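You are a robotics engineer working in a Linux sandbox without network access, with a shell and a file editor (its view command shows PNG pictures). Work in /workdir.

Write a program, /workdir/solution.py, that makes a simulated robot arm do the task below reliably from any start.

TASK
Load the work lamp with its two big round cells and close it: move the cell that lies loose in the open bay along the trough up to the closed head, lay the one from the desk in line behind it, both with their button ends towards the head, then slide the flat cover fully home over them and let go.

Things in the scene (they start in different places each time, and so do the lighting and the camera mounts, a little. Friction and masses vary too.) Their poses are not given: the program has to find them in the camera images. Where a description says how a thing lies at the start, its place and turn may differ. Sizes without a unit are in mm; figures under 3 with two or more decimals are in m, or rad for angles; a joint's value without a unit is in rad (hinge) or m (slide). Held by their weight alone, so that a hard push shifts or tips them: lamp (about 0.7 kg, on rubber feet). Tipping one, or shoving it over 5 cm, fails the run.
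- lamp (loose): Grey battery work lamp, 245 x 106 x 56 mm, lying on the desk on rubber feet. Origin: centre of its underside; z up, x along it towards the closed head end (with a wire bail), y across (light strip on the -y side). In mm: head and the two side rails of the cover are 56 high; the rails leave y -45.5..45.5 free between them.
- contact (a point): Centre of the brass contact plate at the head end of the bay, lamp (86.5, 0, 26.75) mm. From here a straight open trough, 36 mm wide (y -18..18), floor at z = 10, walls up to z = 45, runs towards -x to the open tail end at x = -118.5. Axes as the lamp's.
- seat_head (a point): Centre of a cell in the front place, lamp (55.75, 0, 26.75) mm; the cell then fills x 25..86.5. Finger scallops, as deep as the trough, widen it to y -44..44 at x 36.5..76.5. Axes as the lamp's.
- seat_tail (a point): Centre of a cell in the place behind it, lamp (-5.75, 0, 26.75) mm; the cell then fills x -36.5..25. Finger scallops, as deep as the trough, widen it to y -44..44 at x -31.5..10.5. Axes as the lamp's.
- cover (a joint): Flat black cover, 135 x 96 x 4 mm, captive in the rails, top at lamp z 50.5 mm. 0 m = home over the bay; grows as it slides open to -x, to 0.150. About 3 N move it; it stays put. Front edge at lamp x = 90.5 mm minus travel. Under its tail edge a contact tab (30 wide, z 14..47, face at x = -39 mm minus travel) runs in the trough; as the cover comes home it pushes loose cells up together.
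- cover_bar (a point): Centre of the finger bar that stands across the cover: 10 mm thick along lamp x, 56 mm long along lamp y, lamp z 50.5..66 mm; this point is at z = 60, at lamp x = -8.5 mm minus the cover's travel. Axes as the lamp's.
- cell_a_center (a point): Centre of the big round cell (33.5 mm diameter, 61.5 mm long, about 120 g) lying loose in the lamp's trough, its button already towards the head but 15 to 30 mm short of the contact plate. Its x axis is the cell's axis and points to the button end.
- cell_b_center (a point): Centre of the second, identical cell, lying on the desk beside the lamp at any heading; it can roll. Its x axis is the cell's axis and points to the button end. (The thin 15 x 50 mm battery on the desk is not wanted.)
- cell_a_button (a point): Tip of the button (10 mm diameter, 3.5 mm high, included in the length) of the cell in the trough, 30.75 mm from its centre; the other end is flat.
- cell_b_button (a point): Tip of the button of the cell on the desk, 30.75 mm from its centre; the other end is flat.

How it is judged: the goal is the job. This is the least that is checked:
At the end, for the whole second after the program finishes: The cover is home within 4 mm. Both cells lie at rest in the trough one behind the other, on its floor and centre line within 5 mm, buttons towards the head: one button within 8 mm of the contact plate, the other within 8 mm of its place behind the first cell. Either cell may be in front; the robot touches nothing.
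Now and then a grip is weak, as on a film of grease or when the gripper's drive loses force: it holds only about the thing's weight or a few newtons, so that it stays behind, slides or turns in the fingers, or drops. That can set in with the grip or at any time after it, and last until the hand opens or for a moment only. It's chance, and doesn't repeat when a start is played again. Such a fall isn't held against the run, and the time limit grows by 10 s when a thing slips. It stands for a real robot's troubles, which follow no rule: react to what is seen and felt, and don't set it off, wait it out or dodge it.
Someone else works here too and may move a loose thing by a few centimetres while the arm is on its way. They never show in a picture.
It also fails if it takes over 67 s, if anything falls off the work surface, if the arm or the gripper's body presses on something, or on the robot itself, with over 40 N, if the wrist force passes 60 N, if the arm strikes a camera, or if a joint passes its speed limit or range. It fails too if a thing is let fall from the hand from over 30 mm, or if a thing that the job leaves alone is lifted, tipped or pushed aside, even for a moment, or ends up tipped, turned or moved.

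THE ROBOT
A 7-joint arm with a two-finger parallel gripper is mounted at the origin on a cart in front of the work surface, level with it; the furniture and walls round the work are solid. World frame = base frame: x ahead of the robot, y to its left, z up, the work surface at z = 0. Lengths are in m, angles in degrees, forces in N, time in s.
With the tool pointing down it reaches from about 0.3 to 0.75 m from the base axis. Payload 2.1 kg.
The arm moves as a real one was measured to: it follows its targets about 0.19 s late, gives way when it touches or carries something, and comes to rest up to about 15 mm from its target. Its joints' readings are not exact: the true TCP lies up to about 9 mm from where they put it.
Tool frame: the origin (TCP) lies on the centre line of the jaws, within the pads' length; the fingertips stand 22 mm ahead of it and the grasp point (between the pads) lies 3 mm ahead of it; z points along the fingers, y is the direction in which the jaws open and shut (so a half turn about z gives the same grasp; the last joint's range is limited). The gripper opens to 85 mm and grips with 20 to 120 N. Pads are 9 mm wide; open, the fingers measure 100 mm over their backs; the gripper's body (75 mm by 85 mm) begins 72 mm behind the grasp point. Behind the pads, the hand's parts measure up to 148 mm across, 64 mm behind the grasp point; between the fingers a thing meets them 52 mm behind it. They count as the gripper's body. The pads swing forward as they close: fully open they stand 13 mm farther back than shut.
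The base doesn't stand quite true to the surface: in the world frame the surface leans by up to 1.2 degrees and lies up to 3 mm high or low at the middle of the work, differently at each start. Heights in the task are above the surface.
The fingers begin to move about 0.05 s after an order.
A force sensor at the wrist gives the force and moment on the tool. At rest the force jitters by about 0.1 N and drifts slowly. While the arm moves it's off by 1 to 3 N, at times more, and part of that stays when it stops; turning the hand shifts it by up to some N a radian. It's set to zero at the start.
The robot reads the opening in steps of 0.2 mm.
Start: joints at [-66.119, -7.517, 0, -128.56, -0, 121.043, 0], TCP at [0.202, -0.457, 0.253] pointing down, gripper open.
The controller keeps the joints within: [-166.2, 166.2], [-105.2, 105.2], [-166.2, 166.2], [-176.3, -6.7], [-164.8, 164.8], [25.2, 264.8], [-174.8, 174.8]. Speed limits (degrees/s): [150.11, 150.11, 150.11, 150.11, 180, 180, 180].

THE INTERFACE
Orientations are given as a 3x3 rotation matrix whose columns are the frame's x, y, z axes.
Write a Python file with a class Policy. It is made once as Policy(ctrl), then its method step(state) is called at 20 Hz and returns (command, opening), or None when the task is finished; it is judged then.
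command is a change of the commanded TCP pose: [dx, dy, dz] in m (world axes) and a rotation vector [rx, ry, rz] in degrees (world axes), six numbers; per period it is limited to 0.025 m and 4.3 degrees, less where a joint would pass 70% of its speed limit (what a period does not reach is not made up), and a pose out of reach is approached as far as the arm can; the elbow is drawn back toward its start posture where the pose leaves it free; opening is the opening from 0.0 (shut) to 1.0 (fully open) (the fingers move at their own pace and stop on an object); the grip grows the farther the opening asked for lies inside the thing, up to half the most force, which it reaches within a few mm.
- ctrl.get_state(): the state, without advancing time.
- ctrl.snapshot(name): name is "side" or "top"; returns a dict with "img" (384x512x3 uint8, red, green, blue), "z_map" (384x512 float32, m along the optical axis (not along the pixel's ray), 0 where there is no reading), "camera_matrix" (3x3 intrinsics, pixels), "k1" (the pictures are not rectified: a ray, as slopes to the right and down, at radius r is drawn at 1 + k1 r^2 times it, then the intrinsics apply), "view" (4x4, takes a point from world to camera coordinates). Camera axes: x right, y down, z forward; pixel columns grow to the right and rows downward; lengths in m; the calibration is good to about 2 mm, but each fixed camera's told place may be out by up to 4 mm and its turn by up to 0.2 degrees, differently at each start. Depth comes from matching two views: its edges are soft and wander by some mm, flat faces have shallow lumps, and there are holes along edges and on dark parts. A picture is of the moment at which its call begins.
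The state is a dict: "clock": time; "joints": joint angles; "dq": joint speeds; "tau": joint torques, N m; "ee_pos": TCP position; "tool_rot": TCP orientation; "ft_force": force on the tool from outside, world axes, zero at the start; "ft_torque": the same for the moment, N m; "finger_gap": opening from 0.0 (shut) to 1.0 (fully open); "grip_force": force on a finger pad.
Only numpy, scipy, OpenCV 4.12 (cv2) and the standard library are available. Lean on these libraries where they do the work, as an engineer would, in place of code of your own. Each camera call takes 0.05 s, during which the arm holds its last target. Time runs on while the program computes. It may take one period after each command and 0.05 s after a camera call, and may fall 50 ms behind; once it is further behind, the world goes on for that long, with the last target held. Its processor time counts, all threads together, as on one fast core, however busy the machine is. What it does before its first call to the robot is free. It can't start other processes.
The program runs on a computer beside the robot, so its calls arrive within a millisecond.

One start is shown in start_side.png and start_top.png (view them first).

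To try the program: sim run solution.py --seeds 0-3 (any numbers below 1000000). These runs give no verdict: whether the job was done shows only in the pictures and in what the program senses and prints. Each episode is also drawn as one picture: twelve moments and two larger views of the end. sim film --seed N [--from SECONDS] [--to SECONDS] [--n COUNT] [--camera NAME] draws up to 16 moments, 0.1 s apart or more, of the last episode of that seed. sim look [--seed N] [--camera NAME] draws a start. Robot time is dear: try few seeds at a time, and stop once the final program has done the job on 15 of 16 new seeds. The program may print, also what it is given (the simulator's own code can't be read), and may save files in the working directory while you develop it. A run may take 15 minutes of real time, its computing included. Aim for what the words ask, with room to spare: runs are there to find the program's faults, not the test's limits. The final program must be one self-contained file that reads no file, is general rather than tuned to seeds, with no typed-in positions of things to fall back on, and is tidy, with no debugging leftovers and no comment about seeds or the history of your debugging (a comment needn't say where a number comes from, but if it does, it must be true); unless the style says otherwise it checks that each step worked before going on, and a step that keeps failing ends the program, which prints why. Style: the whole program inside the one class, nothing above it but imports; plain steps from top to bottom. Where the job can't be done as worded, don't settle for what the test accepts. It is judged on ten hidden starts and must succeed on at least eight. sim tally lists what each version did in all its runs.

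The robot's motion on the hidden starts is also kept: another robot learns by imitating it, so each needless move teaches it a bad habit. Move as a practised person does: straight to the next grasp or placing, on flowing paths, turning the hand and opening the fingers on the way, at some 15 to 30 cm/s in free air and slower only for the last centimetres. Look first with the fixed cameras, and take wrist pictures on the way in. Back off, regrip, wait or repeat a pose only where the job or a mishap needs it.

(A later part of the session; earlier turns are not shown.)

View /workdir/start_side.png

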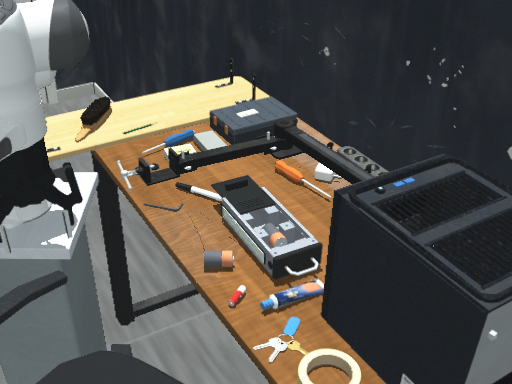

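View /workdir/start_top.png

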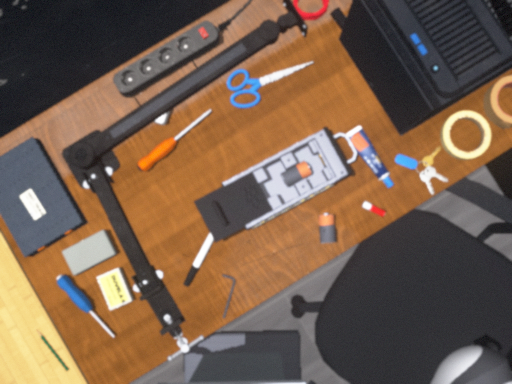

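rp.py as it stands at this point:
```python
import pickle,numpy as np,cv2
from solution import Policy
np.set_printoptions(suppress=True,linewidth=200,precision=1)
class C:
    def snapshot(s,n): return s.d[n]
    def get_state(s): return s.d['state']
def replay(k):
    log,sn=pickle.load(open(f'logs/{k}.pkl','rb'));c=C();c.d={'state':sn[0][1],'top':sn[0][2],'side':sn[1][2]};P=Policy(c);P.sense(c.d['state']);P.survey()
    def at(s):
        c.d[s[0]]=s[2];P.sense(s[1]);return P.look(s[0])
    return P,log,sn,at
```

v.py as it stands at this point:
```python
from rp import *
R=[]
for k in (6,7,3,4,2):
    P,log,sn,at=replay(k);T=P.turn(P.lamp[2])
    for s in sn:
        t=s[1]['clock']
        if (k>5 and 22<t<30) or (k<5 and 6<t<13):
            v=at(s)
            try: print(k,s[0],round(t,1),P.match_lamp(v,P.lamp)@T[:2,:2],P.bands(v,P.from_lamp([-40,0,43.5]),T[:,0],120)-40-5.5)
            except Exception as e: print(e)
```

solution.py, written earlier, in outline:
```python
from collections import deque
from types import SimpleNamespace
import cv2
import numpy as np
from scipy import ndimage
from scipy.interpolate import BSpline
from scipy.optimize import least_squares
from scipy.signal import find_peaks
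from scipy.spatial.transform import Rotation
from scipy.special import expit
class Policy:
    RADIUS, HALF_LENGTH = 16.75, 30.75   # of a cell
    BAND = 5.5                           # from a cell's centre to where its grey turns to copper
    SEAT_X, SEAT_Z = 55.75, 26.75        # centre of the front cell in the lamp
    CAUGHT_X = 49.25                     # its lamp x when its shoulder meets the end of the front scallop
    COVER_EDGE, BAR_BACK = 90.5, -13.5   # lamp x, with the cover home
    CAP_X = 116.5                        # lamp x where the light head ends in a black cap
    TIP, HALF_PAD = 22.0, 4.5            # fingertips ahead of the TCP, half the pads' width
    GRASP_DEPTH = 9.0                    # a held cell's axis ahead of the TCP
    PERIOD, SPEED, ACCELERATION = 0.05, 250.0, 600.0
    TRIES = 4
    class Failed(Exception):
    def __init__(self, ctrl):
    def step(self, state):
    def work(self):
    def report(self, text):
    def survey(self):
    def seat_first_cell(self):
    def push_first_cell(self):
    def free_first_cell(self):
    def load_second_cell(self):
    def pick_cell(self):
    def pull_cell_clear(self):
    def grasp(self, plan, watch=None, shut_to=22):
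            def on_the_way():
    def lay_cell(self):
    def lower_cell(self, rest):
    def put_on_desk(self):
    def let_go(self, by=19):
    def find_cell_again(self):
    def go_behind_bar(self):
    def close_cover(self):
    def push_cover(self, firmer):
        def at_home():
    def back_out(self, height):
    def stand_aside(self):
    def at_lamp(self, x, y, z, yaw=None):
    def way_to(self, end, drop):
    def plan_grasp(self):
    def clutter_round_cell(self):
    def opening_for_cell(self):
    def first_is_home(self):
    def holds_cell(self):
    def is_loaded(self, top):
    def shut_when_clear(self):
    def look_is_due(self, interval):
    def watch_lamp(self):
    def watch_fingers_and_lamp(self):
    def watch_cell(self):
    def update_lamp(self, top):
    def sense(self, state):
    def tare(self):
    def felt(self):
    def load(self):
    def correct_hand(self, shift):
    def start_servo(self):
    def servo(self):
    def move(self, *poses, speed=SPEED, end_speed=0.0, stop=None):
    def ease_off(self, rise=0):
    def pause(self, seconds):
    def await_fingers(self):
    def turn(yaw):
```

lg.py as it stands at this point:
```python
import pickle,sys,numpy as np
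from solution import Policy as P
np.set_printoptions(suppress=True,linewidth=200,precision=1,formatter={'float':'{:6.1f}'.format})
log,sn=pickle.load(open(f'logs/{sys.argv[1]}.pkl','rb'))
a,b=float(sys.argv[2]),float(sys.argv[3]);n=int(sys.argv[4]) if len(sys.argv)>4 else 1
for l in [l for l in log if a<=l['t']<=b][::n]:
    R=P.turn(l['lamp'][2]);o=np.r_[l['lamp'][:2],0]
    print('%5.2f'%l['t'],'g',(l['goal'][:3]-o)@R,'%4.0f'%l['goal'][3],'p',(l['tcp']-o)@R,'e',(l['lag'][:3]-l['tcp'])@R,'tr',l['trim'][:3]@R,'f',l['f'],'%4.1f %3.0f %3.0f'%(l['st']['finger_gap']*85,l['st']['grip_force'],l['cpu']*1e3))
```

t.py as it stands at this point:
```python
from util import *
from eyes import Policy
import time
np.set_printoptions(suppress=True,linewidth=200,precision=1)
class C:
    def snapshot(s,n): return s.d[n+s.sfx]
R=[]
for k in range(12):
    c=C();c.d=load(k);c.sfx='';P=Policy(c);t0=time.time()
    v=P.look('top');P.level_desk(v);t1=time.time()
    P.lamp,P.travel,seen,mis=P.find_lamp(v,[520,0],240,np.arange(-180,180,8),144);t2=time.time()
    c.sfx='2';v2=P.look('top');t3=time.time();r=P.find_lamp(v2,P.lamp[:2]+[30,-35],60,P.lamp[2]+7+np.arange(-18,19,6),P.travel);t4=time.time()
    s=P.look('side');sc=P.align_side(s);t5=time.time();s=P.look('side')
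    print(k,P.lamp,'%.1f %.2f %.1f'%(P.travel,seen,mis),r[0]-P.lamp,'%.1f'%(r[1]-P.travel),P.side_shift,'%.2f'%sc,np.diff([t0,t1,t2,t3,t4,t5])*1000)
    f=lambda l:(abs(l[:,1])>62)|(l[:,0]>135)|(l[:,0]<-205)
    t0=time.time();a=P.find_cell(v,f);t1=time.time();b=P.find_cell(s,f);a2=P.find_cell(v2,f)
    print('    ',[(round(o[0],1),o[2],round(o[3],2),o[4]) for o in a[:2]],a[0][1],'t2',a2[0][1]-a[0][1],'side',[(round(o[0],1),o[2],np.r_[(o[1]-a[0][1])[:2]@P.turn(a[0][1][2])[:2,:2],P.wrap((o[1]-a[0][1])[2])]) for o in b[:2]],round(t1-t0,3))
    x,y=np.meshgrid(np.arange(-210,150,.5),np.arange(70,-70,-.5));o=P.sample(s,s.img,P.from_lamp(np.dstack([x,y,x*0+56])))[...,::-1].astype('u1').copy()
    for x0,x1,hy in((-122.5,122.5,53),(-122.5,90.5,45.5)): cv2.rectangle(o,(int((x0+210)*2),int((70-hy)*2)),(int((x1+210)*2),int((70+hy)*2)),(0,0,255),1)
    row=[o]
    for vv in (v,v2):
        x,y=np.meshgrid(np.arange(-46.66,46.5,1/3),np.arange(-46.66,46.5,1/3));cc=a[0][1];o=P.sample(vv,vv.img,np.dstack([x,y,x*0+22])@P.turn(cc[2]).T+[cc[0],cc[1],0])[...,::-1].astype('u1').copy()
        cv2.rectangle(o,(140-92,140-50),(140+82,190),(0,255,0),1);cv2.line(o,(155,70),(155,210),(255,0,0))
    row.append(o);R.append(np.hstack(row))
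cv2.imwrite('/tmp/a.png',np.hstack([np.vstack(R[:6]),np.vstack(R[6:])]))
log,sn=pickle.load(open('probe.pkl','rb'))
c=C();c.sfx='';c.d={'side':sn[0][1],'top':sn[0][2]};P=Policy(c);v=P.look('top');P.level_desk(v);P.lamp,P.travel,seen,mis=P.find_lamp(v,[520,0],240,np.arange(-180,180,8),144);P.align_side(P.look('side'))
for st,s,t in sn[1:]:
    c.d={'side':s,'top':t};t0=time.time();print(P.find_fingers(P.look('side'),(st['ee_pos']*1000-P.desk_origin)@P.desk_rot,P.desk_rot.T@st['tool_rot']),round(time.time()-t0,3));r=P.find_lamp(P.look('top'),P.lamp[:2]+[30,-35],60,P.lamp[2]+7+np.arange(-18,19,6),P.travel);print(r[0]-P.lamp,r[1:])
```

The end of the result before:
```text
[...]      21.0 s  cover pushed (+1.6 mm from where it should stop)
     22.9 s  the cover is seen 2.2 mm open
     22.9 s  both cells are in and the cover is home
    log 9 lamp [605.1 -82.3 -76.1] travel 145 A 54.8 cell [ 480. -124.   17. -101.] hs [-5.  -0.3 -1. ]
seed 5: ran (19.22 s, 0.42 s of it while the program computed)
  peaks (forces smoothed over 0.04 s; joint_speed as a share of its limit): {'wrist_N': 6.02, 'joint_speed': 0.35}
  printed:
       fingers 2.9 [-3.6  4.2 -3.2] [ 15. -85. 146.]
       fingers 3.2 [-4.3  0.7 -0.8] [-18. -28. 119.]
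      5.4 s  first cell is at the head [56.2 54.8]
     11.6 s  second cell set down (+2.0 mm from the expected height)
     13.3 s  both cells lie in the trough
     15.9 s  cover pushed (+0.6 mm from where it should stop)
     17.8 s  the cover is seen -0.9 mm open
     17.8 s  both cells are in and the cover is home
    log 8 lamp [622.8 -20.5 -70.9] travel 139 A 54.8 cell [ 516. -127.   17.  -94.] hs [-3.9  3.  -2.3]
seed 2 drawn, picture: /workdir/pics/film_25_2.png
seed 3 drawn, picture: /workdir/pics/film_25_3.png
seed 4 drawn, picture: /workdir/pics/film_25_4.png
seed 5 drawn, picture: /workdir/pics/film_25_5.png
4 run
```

```bash
cd /workdir; cat > lg.py <<'E'
import pickle,sys,numpy as np
from solution import Policy as P
np.set_printoptions(suppress=True,linewidth=200,precision=1,formatter={'float':'{:5.1f}'.format})
log,sn=pickle.load(open(f'logs/{sys.argv[1]}.pkl','rb'))
a,b=float(sys.argv[2]),float(sys.argv[3]);n=int(sys.argv[4]) if len(sys.argv)>4 else 1
from scipy.spatial.transform import Rotation as Ro
for l in [l for l in log if a<=l['t']<=b][::n]:
    R=P.turn(l['lamp'][2]);o=np.r_[l['lamp'][:2],0];T=l['st']['tool_rot']
    print('%5.2f'%l['t'],'g',(l['goal'][:3]-o)@R,'p',(l['tcp']-o)@R,'yaw %4.1f'%(P.wrap(2*(P.bearing(T[:,0])-l['lamp'][2]))/2),'tr',l['trim'][:3]@R,'f',l['f'],'%4.1f %2.0f'%(l['st']['finger_gap']*85,l['st']['grip_force']))
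E
for k in 9 11; do python3 lg.py $k 3 5.3 2; echo; done; python3 lg.py 10 3.4 5.3 2; echo; python3 lg.py 11 6.8 8.3 2;echo;  python3 lg.py 9 7.4 11.4 3; echo; python3 lg.py 9 18.2 21.3 3; cat > v.py <<'E'
from rp import *
R=[]
for k in (9,11):
    P,log,sn,at=replay(k);T=P.turn(P.lamp[2]);row=[]
    for s in sn:
        t=s[1]['clock']
        if s[0]=='top' and (t==0 or t>7):
            v=at(s);print(k,round(t,1),np.array(P.cells_in_trough(v)))
            x,y=np.meshgrid(np.arange(-70,125,1/3),np.arange(50,-50,-1/3));row.append(P.sample(v,v.img,P.from_lamp(np.dstack([x,y,x*0+35])))[...,::-1].astype('u1'))
    R.append(np.vstack([row[i] for i in (0,2,5,-2,-1)]))
cv2.imwrite('/tmp/a.png',np.hstack(R))
E
python3 v.py
```

View /tmp/a.png

```text
 3.05 g [-27.0   0.0  95.0] p [-21.4 -22.7 114.8] yaw  0.5 tr [  3.3   7.4  -1.4] f [ -0.2   0.5  -0.8]  0.0  0
 3.15 g [-27.0   0.2  88.0] p [-29.6  -9.8 104.1] yaw  0.1 tr [  3.9   8.1  -1.5] f [ -0.1   0.9   0.2]  0.0  0
 3.25 g [-26.9   0.2  81.0] p [-33.3  -3.5  94.3] yaw -0.1 tr [  4.7   9.3  -0.8] f [ -0.3   0.9  -0.8]  8.9  0
 3.35 g [-26.7   0.2  74.0] p [-32.3  -1.3  86.0] yaw -0.2 tr [  5.1  10.1   0.4] f [  0.2   0.9  -0.0]  9.1  0
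 3.45 g [-26.4   0.1  67.0] p [-29.2  -0.6  79.2] yaw -0.5 tr [  5.0  10.3   1.3] f [  1.5   0.9  -0.2]  9.1  0
 3.55 g [-24.8   0.1  60.2] p [-26.7  -0.1  73.5] yaw -0.6 tr [  4.8  10.2   1.6] f [  1.1  -0.1  -0.1]  9.1  0
 3.65 g [-20.8   0.0  54.6] p [-25.5   0.5  68.0] yaw -0.7 tr [  4.8   9.9   1.5] f [  0.3  -0.1  -1.1]  9.1  0
 3.75 g [-14.3   0.0  52.1] p [-24.7   0.9  62.4] yaw -0.7 tr [  4.8   9.7   1.2] f [  0.5  -0.1   0.0]  9.1  0
 3.85 g [-12.0  -0.0  52.0] p [-22.5   1.0  57.4] yaw -0.8 tr [  4.8   9.6   0.9] f [  0.2  -0.4  -0.1]  9.1  0
 3.95 g [ -8.5  -0.0  52.0] p [-17.8   0.9  54.3] yaw -1.1 tr [  4.9   9.5   0.6] f [  0.2  -0.4  -0.4]  9.1  0
 4.05 g [ -5.0  -0.0  52.0] p [-12.4   0.7  53.2] yaw -1.2 tr [  4.7   9.4   0.2] f [  0.3  -0.1  -0.8]  9.1  0
 4.15 g [ -1.5  -0.0  52.0] p [ -7.6   0.5  53.2] yaw -1.0 tr [  4.3   9.2  -0.2] f [  0.8  -0.4  -0.0]  9.1  0
 4.25 g [  2.0  -0.0  52.0] p [ -3.5   0.4  53.4] yaw -0.7 tr [  3.6   9.0  -0.7] f [  0.5   0.1  -0.5]  9.1  0
 4.35 g [  5.5  -0.0  52.0] p [  0.1   0.2  53.5] yaw -0.4 tr [  2.9   9.0  -1.1] f [ -0.0   0.1  -0.2]  9.1  0
 4.45 g [  9.0  -0.0  52.0] p [  3.3   0.1  53.3] yaw -0.1 tr [  2.3   9.1  -1.4] f [ -0.0   0.0   0.6]  9.1  0
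 4.55 g [ 12.5  -0.0  52.0] p [  6.1   0.2  53.3] yaw  0.1 tr [  2.0   9.0  -1.7] f [ -0.7   0.2   0.4]  9.1  0
 4.65 g [ 15.0   0.0  52.0] p [  8.8   0.4  53.3] yaw  0.2 tr [  1.9   8.9  -2.1] f [ -0.3   0.5   0.9]  9.1  0
 4.75 g [ 17.0   0.0  52.0] p [ 11.7   0.6  53.2] yaw  0.2 tr [  1.8   8.7  -2.4] f [  0.0   0.4   1.4]  9.1  0
 4.85 g [ 19.0   0.0  52.0] p [ 14.6   0.4  52.9] yaw  0.2 tr [  1.8   8.6  -2.6] f [ -0.3   0.3   1.6]  9.1  0
 4.95 g [ 21.0   0.0  52.0] p [ 17.1   0.1  52.4] yaw  0.1 tr [  1.6   8.6  -2.6] f [ -0.6  -0.4   1.1]  9.1  0
 5.05 g [ 23.0   0.0  52.0] p [ 19.1  -0.0  52.0] yaw  0.1 tr [  1.5   8.7  -2.5] f [ -1.5  -0.2   1.6]  9.1  1
 5.20 g [ 16.3  -0.1  56.9] p [ 20.6  -0.1  52.8] yaw  0.1 tr [  2.4   8.5  -2.5] f [ -2.4  -1.6   2.6]  9.1  1
 5.30 g [ 13.2  -0.1  66.8] p [ 21.2  -0.0  52.8] yaw  0.1 tr [  3.8   8.4  -2.6] f [ -0.2   0.3   0.2]  9.1  0

 3.02 g [-27.0   0.1  91.5] p [-31.5 -10.3 107.7] yaw -0.1 tr [  5.8   6.1  -1.2] f [ -0.1   0.2   0.2]  0.0  0
 3.12 g [-26.9   0.2  84.5] p [-34.0  -2.4  98.2] yaw -0.0 tr [  7.1   6.9  -0.8] f [ -1.1  -0.3  -0.0]  5.9  0
 3.22 g [-26.8   0.2  77.5] p [-33.0   0.1  90.2] yaw -0.1 tr [  7.8   7.6   0.1] f [  0.4  -0.5   0.5]  9.1  0
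 3.32 g [-26.6   0.2  70.5] p [-29.9   0.0  83.5] yaw -0.3 tr [  7.9   8.0   0.8] f [  0.7  -0.4   0.5]  9.1  0
 3.42 g [-25.8   0.1  63.6] p [-27.2  -0.2  77.5] yaw -0.5 tr [  7.7   8.0   1.0] f [ -0.1  -0.7   0.5]  9.1  0
 3.52 g [-23.1   0.0  57.1] p [-25.8  -0.0  71.7] yaw -0.6 tr [  7.5   7.8   1.0] f [ -0.1  -0.6   0.7]  9.1  0
 3.62 g [-17.7   0.0  52.9] p [-25.2   0.5  65.6] yaw -0.5 tr [  7.5   7.6   0.8] f [ -0.2  -0.5   0.2]  9.1  0
 3.72 g [-12.1   0.0  52.0] p [-23.9   0.9  59.8] yaw -0.6 tr [  7.6   7.5   0.5] f [ -0.2  -0.5   0.4]  9.1  0
 3.82 g [-10.3  -0.0  52.0] p [-20.1   1.1  55.7] yaw -0.8 tr [  7.7   7.4   0.1] f [  0.0   0.7  -0.1]  9.1  0
 3.92 g [ -6.8  -0.0  52.0] p [-14.8   0.9  53.7] yaw -1.1 tr [  7.6   7.3  -0.3] f [  0.1   0.4   0.2]  9.1  0
 4.02 g [ -3.3  -0.0  52.0] p [ -9.9   0.6  53.2] yaw -1.1 tr [  7.3   7.1  -0.8] f [  0.8   0.0  -0.1]  9.1  0
 4.12 g [  0.2  -0.0  52.0] p [ -5.6   0.4  53.3] yaw -0.9 tr [  6.8   7.0  -1.2] f [  0.5  -0.2   0.1]  9.1  0
 4.22 g [  3.7  -0.0  52.0] p [ -1.9   0.3  53.3] yaw -0.6 tr [  6.2   6.9  -1.6] f [  0.4   0.5   0.3]  9.1  0
 4.32 g [  7.2  -0.0  52.0] p [  1.3   0.3  53.2] yaw -0.4 tr [  5.7   6.8  -1.9] f [ -0.2  -0.2   0.5]  9.1  0
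 4.42 g [ 10.7  -0.0  52.0] p [  4.5   0.4  53.1] yaw -0.1 tr [  5.2   6.8  -2.2] f [ -0.7  -0.3   0.8]  9.1  0
 4.52 g [ 14.0  -0.0  52.0] p [  8.1   0.4  53.1] yaw  0.1 tr [  4.7   6.7  -2.5] f [ -0.9  -0.4   0.7]  9.1  0
 4.62 g [ 16.0   0.0  52.0] p [ 11.7   0.4  53.0] yaw  0.2 tr [  4.1   6.6  -2.7] f [ -0.5  -0.3   0.8]  9.1  0
 4.72 g [ 18.0   0.0  52.0] p [ 14.9   0.3  52.5] yaw  0.2 tr [  3.6   6.5  -2.8] f [ -0.6  -0.4   0.7]  9.1  0
 4.87 g [  8.2   1.5  59.3] p [ 14.0   1.8  51.1] yaw  0.2 tr [  4.4   6.2  -2.8] f [ -2.8  -1.2   2.1]  9.1  2
 4.97 g [  5.8   1.5  72.5] p [ 13.6   2.1  51.2] yaw  0.2 tr [  5.3   5.9  -2.8] f [ -0.7  -1.4   0.4]  9.1  0
 5.07 g [  5.0   1.5  90.1] p [ 12.9   3.6  52.5] yaw  0.1 tr [  4.7   5.2  -1.2] f [  0.8  -0.0  -1.0]  9.1  0
 5.17 g [  5.0   1.5 101.0] p [ 12.5   5.5  60.1] yaw  0.1 tr [  3.4   4.4   0.6] f [  0.5  -0.2  -1.8]  9.1  0
 5.27 g [  5.0   1.5 114.9] p [ 12.9   7.3  75.2] yaw  0.1 tr [  1.9   3.4   2.1] f [  1.1   0.5  -1.1]  9.1  0

 3.40 g [-26.6   0.2  70.5] p [-29.0  -0.4  83.0] yaw -0.3 tr [  5.9   9.8   1.6] f [  0.5  -0.1   0.4]  9.1  0
 3.50 g [-25.8   0.1  63.6] p [-26.6   0.1  77.8] yaw -0.5 tr [  5.6   9.7   1.6] f [  0.6  -0.4   0.7]  9.1  0
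 3.60 g [-23.2   0.0  57.1] p [-25.5   0.5  72.3] yaw -0.5 tr [  5.4   9.5   1.3] f [  0.6  -0.4   0.9]  9.1  0
 3.70 g [-17.7   0.0  52.9] p [-25.0   0.8  66.2] yaw -0.5 tr [  5.3   9.2   1.0] f [  0.7  -0.3   0.7]  9.1  0
 3.80 g [-12.1   0.0  52.0] p [-23.8   0.9  60.0] yaw -0.5 tr [  5.2   9.2   0.8] f [ -0.4  -0.1   0.9]  9.1  0
 3.90 g [-10.3  -0.0  52.0] p [-20.2   0.7  55.3] yaw -0.8 tr [  5.3   9.2   0.6] f [ -0.2   0.0  -0.4]  9.1  0
 4.00 g [ -6.8  -0.0  52.0] p [-14.9   0.4  53.1] yaw -1.1 tr [  5.2   9.2   0.4] f [  0.0   0.6  -0.7]  9.1  0
 4.10 g [ -3.3  -0.0  52.0] p [ -9.9   0.3  52.9] yaw -1.1 tr [  5.0   9.1  -0.0] f [  0.8   0.1  -0.5]  9.1  0
 4.20 g [  0.2  -0.0  52.0] p [ -5.6   0.4  53.3] yaw -0.9 tr [  4.4   8.9  -0.6] f [  0.2  -0.2  -0.1]  9.1  0
 4.30 g [  3.7  -0.0  52.0] p [ -1.8   0.5  53.7] yaw -0.7 tr [  3.7   8.7  -1.1] f [  0.4   0.5  -0.4]  9.1  0
 4.40 g [  7.2  -0.0  52.0] p [  1.7   0.2  53.5] yaw -0.4 tr [  3.1   8.8  -1.5] f [  0.3  -0.0  -0.4]  9.1  0
 4.50 g [ 10.7  -0.0  52.0] p [  4.9  -0.1  53.1] yaw -0.1 tr [  2.5   8.9  -1.6] f [ -1.0  -0.2   1.0]  9.1  0
 4.60 g [ 14.0   0.0  52.0] p [  7.6   0.2  53.0] yaw  0.0 tr [  2.2   8.9  -1.9] f [ -0.3   0.1   0.8]  9.1  0
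 4.70 g [ 16.0   0.0  52.0] p [ 10.3   0.7  53.0] yaw  0.1 tr [  2.2   8.6  -2.2] f [  0.1  -0.1   0.9]  9.1  0
 4.80 g [ 18.0   0.0  52.0] p [ 13.1   0.8  52.9] yaw  0.1 tr [  2.2   8.3  -2.4] f [ -0.3   0.3   0.3]  9.1  0
 4.90 g [ 20.0   0.0  52.0] p [ 15.8   0.7  52.6] yaw  0.1 tr [  2.2   8.2  -2.5] f [ -0.1  -0.1   0.5]  9.1  0
 5.00 g [ 22.0   0.0  52.0] p [ 18.0   0.6  52.3] yaw  0.1 tr [  2.0   8.0  -2.5] f [ -0.2  -0.3  -0.1]  9.1  0
 5.10 g [ 24.0   0.0  52.0] p [ 20.0   0.9  52.2] yaw  0.1 tr [  1.9   7.7  -2.5] f [  0.1   0.2   0.1]  9.1  0
 5.20 g [ 26.0   0.0  52.0] p [ 21.9   1.1  52.0] yaw  0.1 tr [  1.8   7.3  -2.5] f [ -0.3  -0.1   0.3]  9.1  0

 6.82 g [ 54.2  -0.0  39.8] p [ 54.7  -0.4  46.4] yaw  0.0 tr [  5.1   9.3   0.7] f [  0.1   0.2  -1.2] 49.9  0
 6.92 g [ 54.2  -0.0  39.8] p [ 54.4  -0.4  41.1] yaw  0.0 tr [  5.1   9.4   1.0] f [  0.2   0.7  -1.3] 49.9  0
 7.02 g [ 54.2  -0.0  39.8] p [ 54.4  -0.0  39.3] yaw  0.0 tr [  5.1   9.4   1.1] f [  0.1   0.4  -1.1] 44.0  0
 7.12 g [ 54.2  -0.0  39.8] p [ 54.8   0.7  39.9] yaw  0.0 tr [  4.8   9.1   0.7] f [ -3.7  -4.2   6.1] 30.0 55
 7.22 g [ 54.2  -0.0  39.8] p [ 55.2   0.7  40.1] yaw  0.1 tr [  4.4   8.9   0.4] f [ -0.1  -0.0  -1.7] 29.7 60
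 7.32 g [ 56.2  -0.0  39.8] p [ 55.2   0.8  40.1] yaw  0.1 tr [  4.2   8.7   0.4] f [  0.7   1.0  -1.9] 29.7 60
 7.42 g [ 58.2  -0.0  39.8] p [ 55.3   1.1  40.1] yaw  0.1 tr [  4.0   8.3   0.3] f [  0.5   1.1  -1.3] 32.9  3
 7.52 g [ 60.2   0.0  39.8] p [ 55.8   1.2  40.2] yaw  0.0 tr [  4.0   8.1   0.2] f [  0.5   1.4  -1.6] 32.9  3
 7.62 g [ 62.2   0.0  39.9] p [ 56.9   0.9  40.6] yaw -0.0 tr [  4.3   8.0  -0.1] f [  0.4   1.3  -1.3] 32.9  3
 7.72 g [ 64.2  -0.0  39.9] p [ 58.6   0.5  41.2] yaw -0.1 tr [  4.6   8.0  -0.5] f [  0.6   1.1  -1.1] 32.9  3
 7.82 g [ 66.2  -0.0  39.9] p [ 60.7   0.2  41.6] yaw -0.1 tr [  4.9   7.9  -1.1] f [  0.6   1.0  -0.9] 32.9  3
 7.92 g [ 68.2  -0.0  40.0] p [ 63.0   0.2  41.6] yaw -0.1 tr [  5.0   7.8  -1.5] f [  0.3   0.9  -0.8] 32.9  3
 8.02 g [ 65.3   0.2  41.2] p [ 65.3   0.2  41.2] yaw -0.0 tr [  5.1   7.7  -1.7] f [  0.3   0.9  -0.6] 32.9  3
 8.12 g [ 65.3   0.2  41.2] p [ 67.6   0.3  40.6] yaw -0.0 tr [  5.1   7.5  -1.8] f [  1.3   1.1  -0.8] 38.8  0
 8.27 g [ 65.3   0.2  51.7] p [ 67.5  -0.3  38.8] yaw -0.0 tr [  5.1   7.8  -0.8] f [  0.7   1.2  -1.3] 51.9  0

 7.40 g [ 10.5 -131.9  25.8] p [  8.4 -135.9  27.5] yaw -25.4 tr [  1.2   5.4   0.2] f [ -0.3   0.5  -0.6] 62.0  0
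 7.55 g [ 10.5 -131.9  25.8] p [  8.3 -136.2  24.0] yaw -25.4 tr [  2.2   7.3   0.9] f [ -0.4   0.3  -0.4] 62.0  0
 7.70 g [ 10.5 -131.9  25.8] p [  9.8 -133.6  25.7] yaw -25.4 tr [  2.2   7.6   0.3] f [ -0.3   0.9  -0.1] 62.0  0
 7.85 g [ 10.5 -131.9  25.8] p [ 10.8 -131.7  27.0] yaw -25.4 tr [  1.8   7.1  -0.4] f [ -0.3   0.9  -0.2] 48.7  0
 8.00 g [ 10.5 -131.9  25.8] p [ 11.3 -130.9  27.8] yaw -25.4 tr [  1.6   6.9  -1.1] f [ -0.9   0.8  -0.0] 30.0 61
 8.20 g [ 10.5 -131.9  31.7] p [ 11.4 -130.8  27.6] yaw -25.4 tr [  1.1   6.3  -1.9] f [ -0.6   0.5   1.9] 30.0 61
 8.35 g [ 10.5 -131.9  49.7] p [ 11.4 -130.6  27.7] yaw -25.4 tr [  0.7   5.8  -2.4] f [ -0.6   0.5  -1.5] 30.0 61
 8.50 g [ 10.5 -131.9  77.1] p [ 12.2 -129.4  31.3] yaw -25.4 tr [  0.1   4.9   0.4] f [ -0.8  -0.6  -3.0] 30.0 61
 8.70 g [  9.9 -128.7  97.0] p [ 14.5 -126.7  59.8] yaw -25.4 tr [ -0.9   3.7   3.4] f [ -0.2   1.0  -1.6] 30.0 61
 8.85 g [  6.4 -110.8 105.8] p [ 15.1 -125.1  84.9] yaw -25.4 tr [ -2.4   1.8   4.8] f [ -0.8  -0.1  -1.0] 30.0 61
 9.05 g [ -1.1 -71.2 109.7] p [ 10.9 -113.2 105.7] yaw -23.5 tr [ -3.1   0.9   4.3] f [ -0.3  -0.3  -0.4] 30.0 61
 9.20 g [ -6.9 -40.5 108.7] p [  3.2 -93.2 114.9] yaw -19.2 tr [ -2.8   1.2   3.1] f [ -0.8  -1.0  -0.1] 30.0 61
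 9.40 g [-13.1  -8.2 100.5] p [ -9.2 -51.7 117.8] yaw -13.4 tr [ -2.3   1.8   1.8] f [ -0.8   0.2  -0.9] 30.0 61
 9.55 g [-14.6  -0.1  89.7] p [-16.2 -24.7 110.0] yaw -6.7 tr [ -1.3   2.9   0.4] f [  0.1   1.7   0.4] 30.0 61
 9.70 g [-14.6  -0.0  82.8] p [-20.7  -9.0  94.8] yaw -3.2 tr [  0.4   4.8   0.6] f [  0.1  -0.5  -0.5] 30.0 61
 9.85 g [-14.6  -0.0  75.2] p [-21.6  -4.9  81.3] yaw -1.8 tr [  2.6   7.6   3.3] f [  0.9  -1.3  -1.1] 30.0 61
10.00 g [-14.6  -0.2  67.8] p [-20.4  -2.3  74.9] yaw -0.9 tr [  4.8   8.1   4.8] f [  0.5  -1.0  -0.8] 30.0 61
10.15 g [-14.6  -0.2  60.2] p [-18.1  -0.8  71.4] yaw -0.4 tr [  6.3   8.0   4.1] f [  0.1  -1.2  -0.6] 30.0 61
10.30 g [-14.6  -0.2  52.8] p [-15.7  -1.3  66.3] yaw -0.2 tr [  6.7   8.4   2.9] f [  0.2  -1.0  -0.7] 30.0 61
10.45 g [-14.6  -0.2  46.2] p [-14.4  -1.2  58.4] yaw -0.1 tr [  6.6   8.8   2.4] f [  0.1  -1.0  -0.9] 30.0 61
10.60 g [-14.6  -0.3  42.2] p [-14.4  -0.9  49.6] yaw  0.1 tr [  6.6   8.9   2.5] f [  0.7  -1.3  -1.1] 30.0 61
10.75 g [-14.6  -0.3  39.6] p [-14.4  -0.8  43.5] yaw  0.2 tr [  6.5   9.0   2.8] f [  0.6  -1.6  -1.4] 30.0 61
10.90 g [-14.6  -0.6  37.2] p [-14.3  -0.8  40.7] yaw  0.2 tr [  6.3   9.1   2.7] f [ -0.0  -2.1  -0.6] 30.0 61
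11.05 g [-14.6  -0.9  34.8] p [-14.0  -0.7  39.3] yaw  0.2 tr [  6.0   9.1   2.1] f [ -0.3  -2.2  -0.2] 30.0 61
11.20 g [-13.9  -0.6  38.5] p [-13.9  -0.6  38.5] yaw  0.3 tr [  5.6   9.1   1.0] f [ -0.7  -3.9   3.8] 30.0 61
11.35 g [-13.9  -0.6  40.0] p [-13.4   0.5  38.1] yaw  0.3 tr [  5.1   8.3  -0.8] f [  0.2  -1.3  -0.0] 43.5  0

18.20 g [-175.3   0.0 102.5] p [-148.4  -1.3 113.4] yaw  0.6 tr [ -0.4  -4.4   4.8] f [  1.3   2.2  -2.4]  0.0  0
18.40 g [-177.0  -0.0  92.5] p [-178.7  -3.9 104.4] yaw  0.5 tr [  0.3  -3.4   4.8] f [ -0.9  -0.6   0.5]  0.0  0
18.55 g [-176.8  -0.0  84.3] p [-182.8  -5.9 100.2] yaw  0.4 tr [  0.8  -0.2   3.0] f [ -0.1  -0.3   0.8]  0.0  0
18.70 g [-170.6  -0.0  79.5] p [-180.0  -5.2  94.2] yaw  0.2 tr [  1.3   1.5   0.7] f [ -0.3  -0.2   1.1]  0.0  0
18.85 g [-162.5  -0.0  78.5] p [-175.9  -4.6  85.1] yaw -0.1 tr [  2.0   2.9  -0.4] f [ -0.2   0.3  -0.3]  0.0  0
19.00 g [-152.3   0.0  78.5] p [-168.9  -5.2  78.8] yaw -0.5 tr [  2.5   3.6   0.1] f [ -0.2   0.2   0.6]  0.0  0
19.15 g [-134.3   0.0  78.5] p [-161.0  -5.4  77.5] yaw -1.1 tr [  3.4   3.6   0.5] f [ -0.4   0.5   0.2]  0.0  0
19.30 g [-116.3   0.0  78.5] p [-150.7  -5.1  78.0] yaw -1.0 tr [  5.1   3.6   0.4] f [ -2.7   0.7  -0.3]  0.0  1
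19.45 g [-98.3   0.0  78.5] p [-135.4  -5.0  78.0] yaw -0.7 tr [  7.9   3.6   0.5] f [ -4.4  -1.5  -0.5] -0.0  1
19.60 g [-80.3   0.0  78.5] p [-114.1  -4.9  78.0] yaw -0.5 tr [ 10.0   3.6   0.7] f [ -2.7  -1.4   0.6] -0.0  1
19.75 g [-62.3   0.0  78.5] p [-91.4  -4.8  78.0] yaw -0.3 tr [ 10.7   3.6   0.8] f [ -3.0  -2.1  -0.2] -0.0  1
19.90 g [-44.3   0.0  78.5] p [-70.6  -4.8  78.1] yaw -0.2 tr [ 10.5   3.6   0.9] f [ -2.4  -0.7   0.6] -0.0  1
20.05 g [-31.5   0.0  78.5] p [-52.1  -4.7  78.2] yaw -0.0 tr [ 10.1   3.6   1.0] f [ -2.4  -0.6   0.6] -0.0  1
20.20 g [-28.9  -0.0  78.5] p [-35.5  -4.7  78.2] yaw  0.1 tr [  9.8   3.6   1.1] f [ -2.1  -0.6   1.0] -0.0  1
20.35 g [-25.6  -0.0  78.5] p [-26.4  -4.6  78.2] yaw  0.1 tr [  9.2   3.6   1.3] f [ -2.3  -1.3   1.1] -0.0  1
20.50 g [-22.3  -0.0  78.5] p [-24.1  -4.6  78.2] yaw  0.2 tr [  8.5   3.6   1.4] f [ -2.6  -1.3   0.9] -0.0  1
20.65 g [-19.0  -0.0  78.5] p [-22.7  -4.6  78.3] yaw  0.3 tr [  7.8   3.6   1.4] f [ -2.9  -1.4   0.7] -0.0  1
20.80 g [-15.7  -0.0  78.5] p [-20.2  -4.6  78.3] yaw  0.2 tr [  7.5   3.6   1.5] f [ -2.4  -1.4   0.8] -0.0  1
20.95 g [-12.4  -0.0  78.5] p [-17.3  -4.6  78.3] yaw  0.1 tr [  7.4   3.6   1.6] f [ -3.2  -1.5   0.4] -0.0  1
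21.10 g [-22.7  -4.6  84.3] p [-14.6  -4.6  78.3] yaw  0.1 tr [  7.7   6.9   1.7] f [ -2.9  -1.2   0.8] -0.0  1
21.25 g [-25.4  -4.6 100.0] p [-14.3  -4.2  78.8] yaw  0.1 tr [  7.0   7.0   2.4] f [ -1.0  -1.0  -0.1] -0.0  0
9 0.0 [29.8]
9 8.2 [50.8]
9 8.6 [50.8]
9 8.9 [51.2]
9 9.3 []
9 12.9 [-14.8  51.2]
9 18.4 [-14.2  54.8]
9 22.9 []
11 0.0 [29.8]
11 11.4 [49.8]
11 11.8 [49.2]
11 12.2 [49.8]
11 12.6 [49.8]
11 16.2 [-18.8  49.8]
11 21.5 [-18.8  54.2]
11 25.9 []
```

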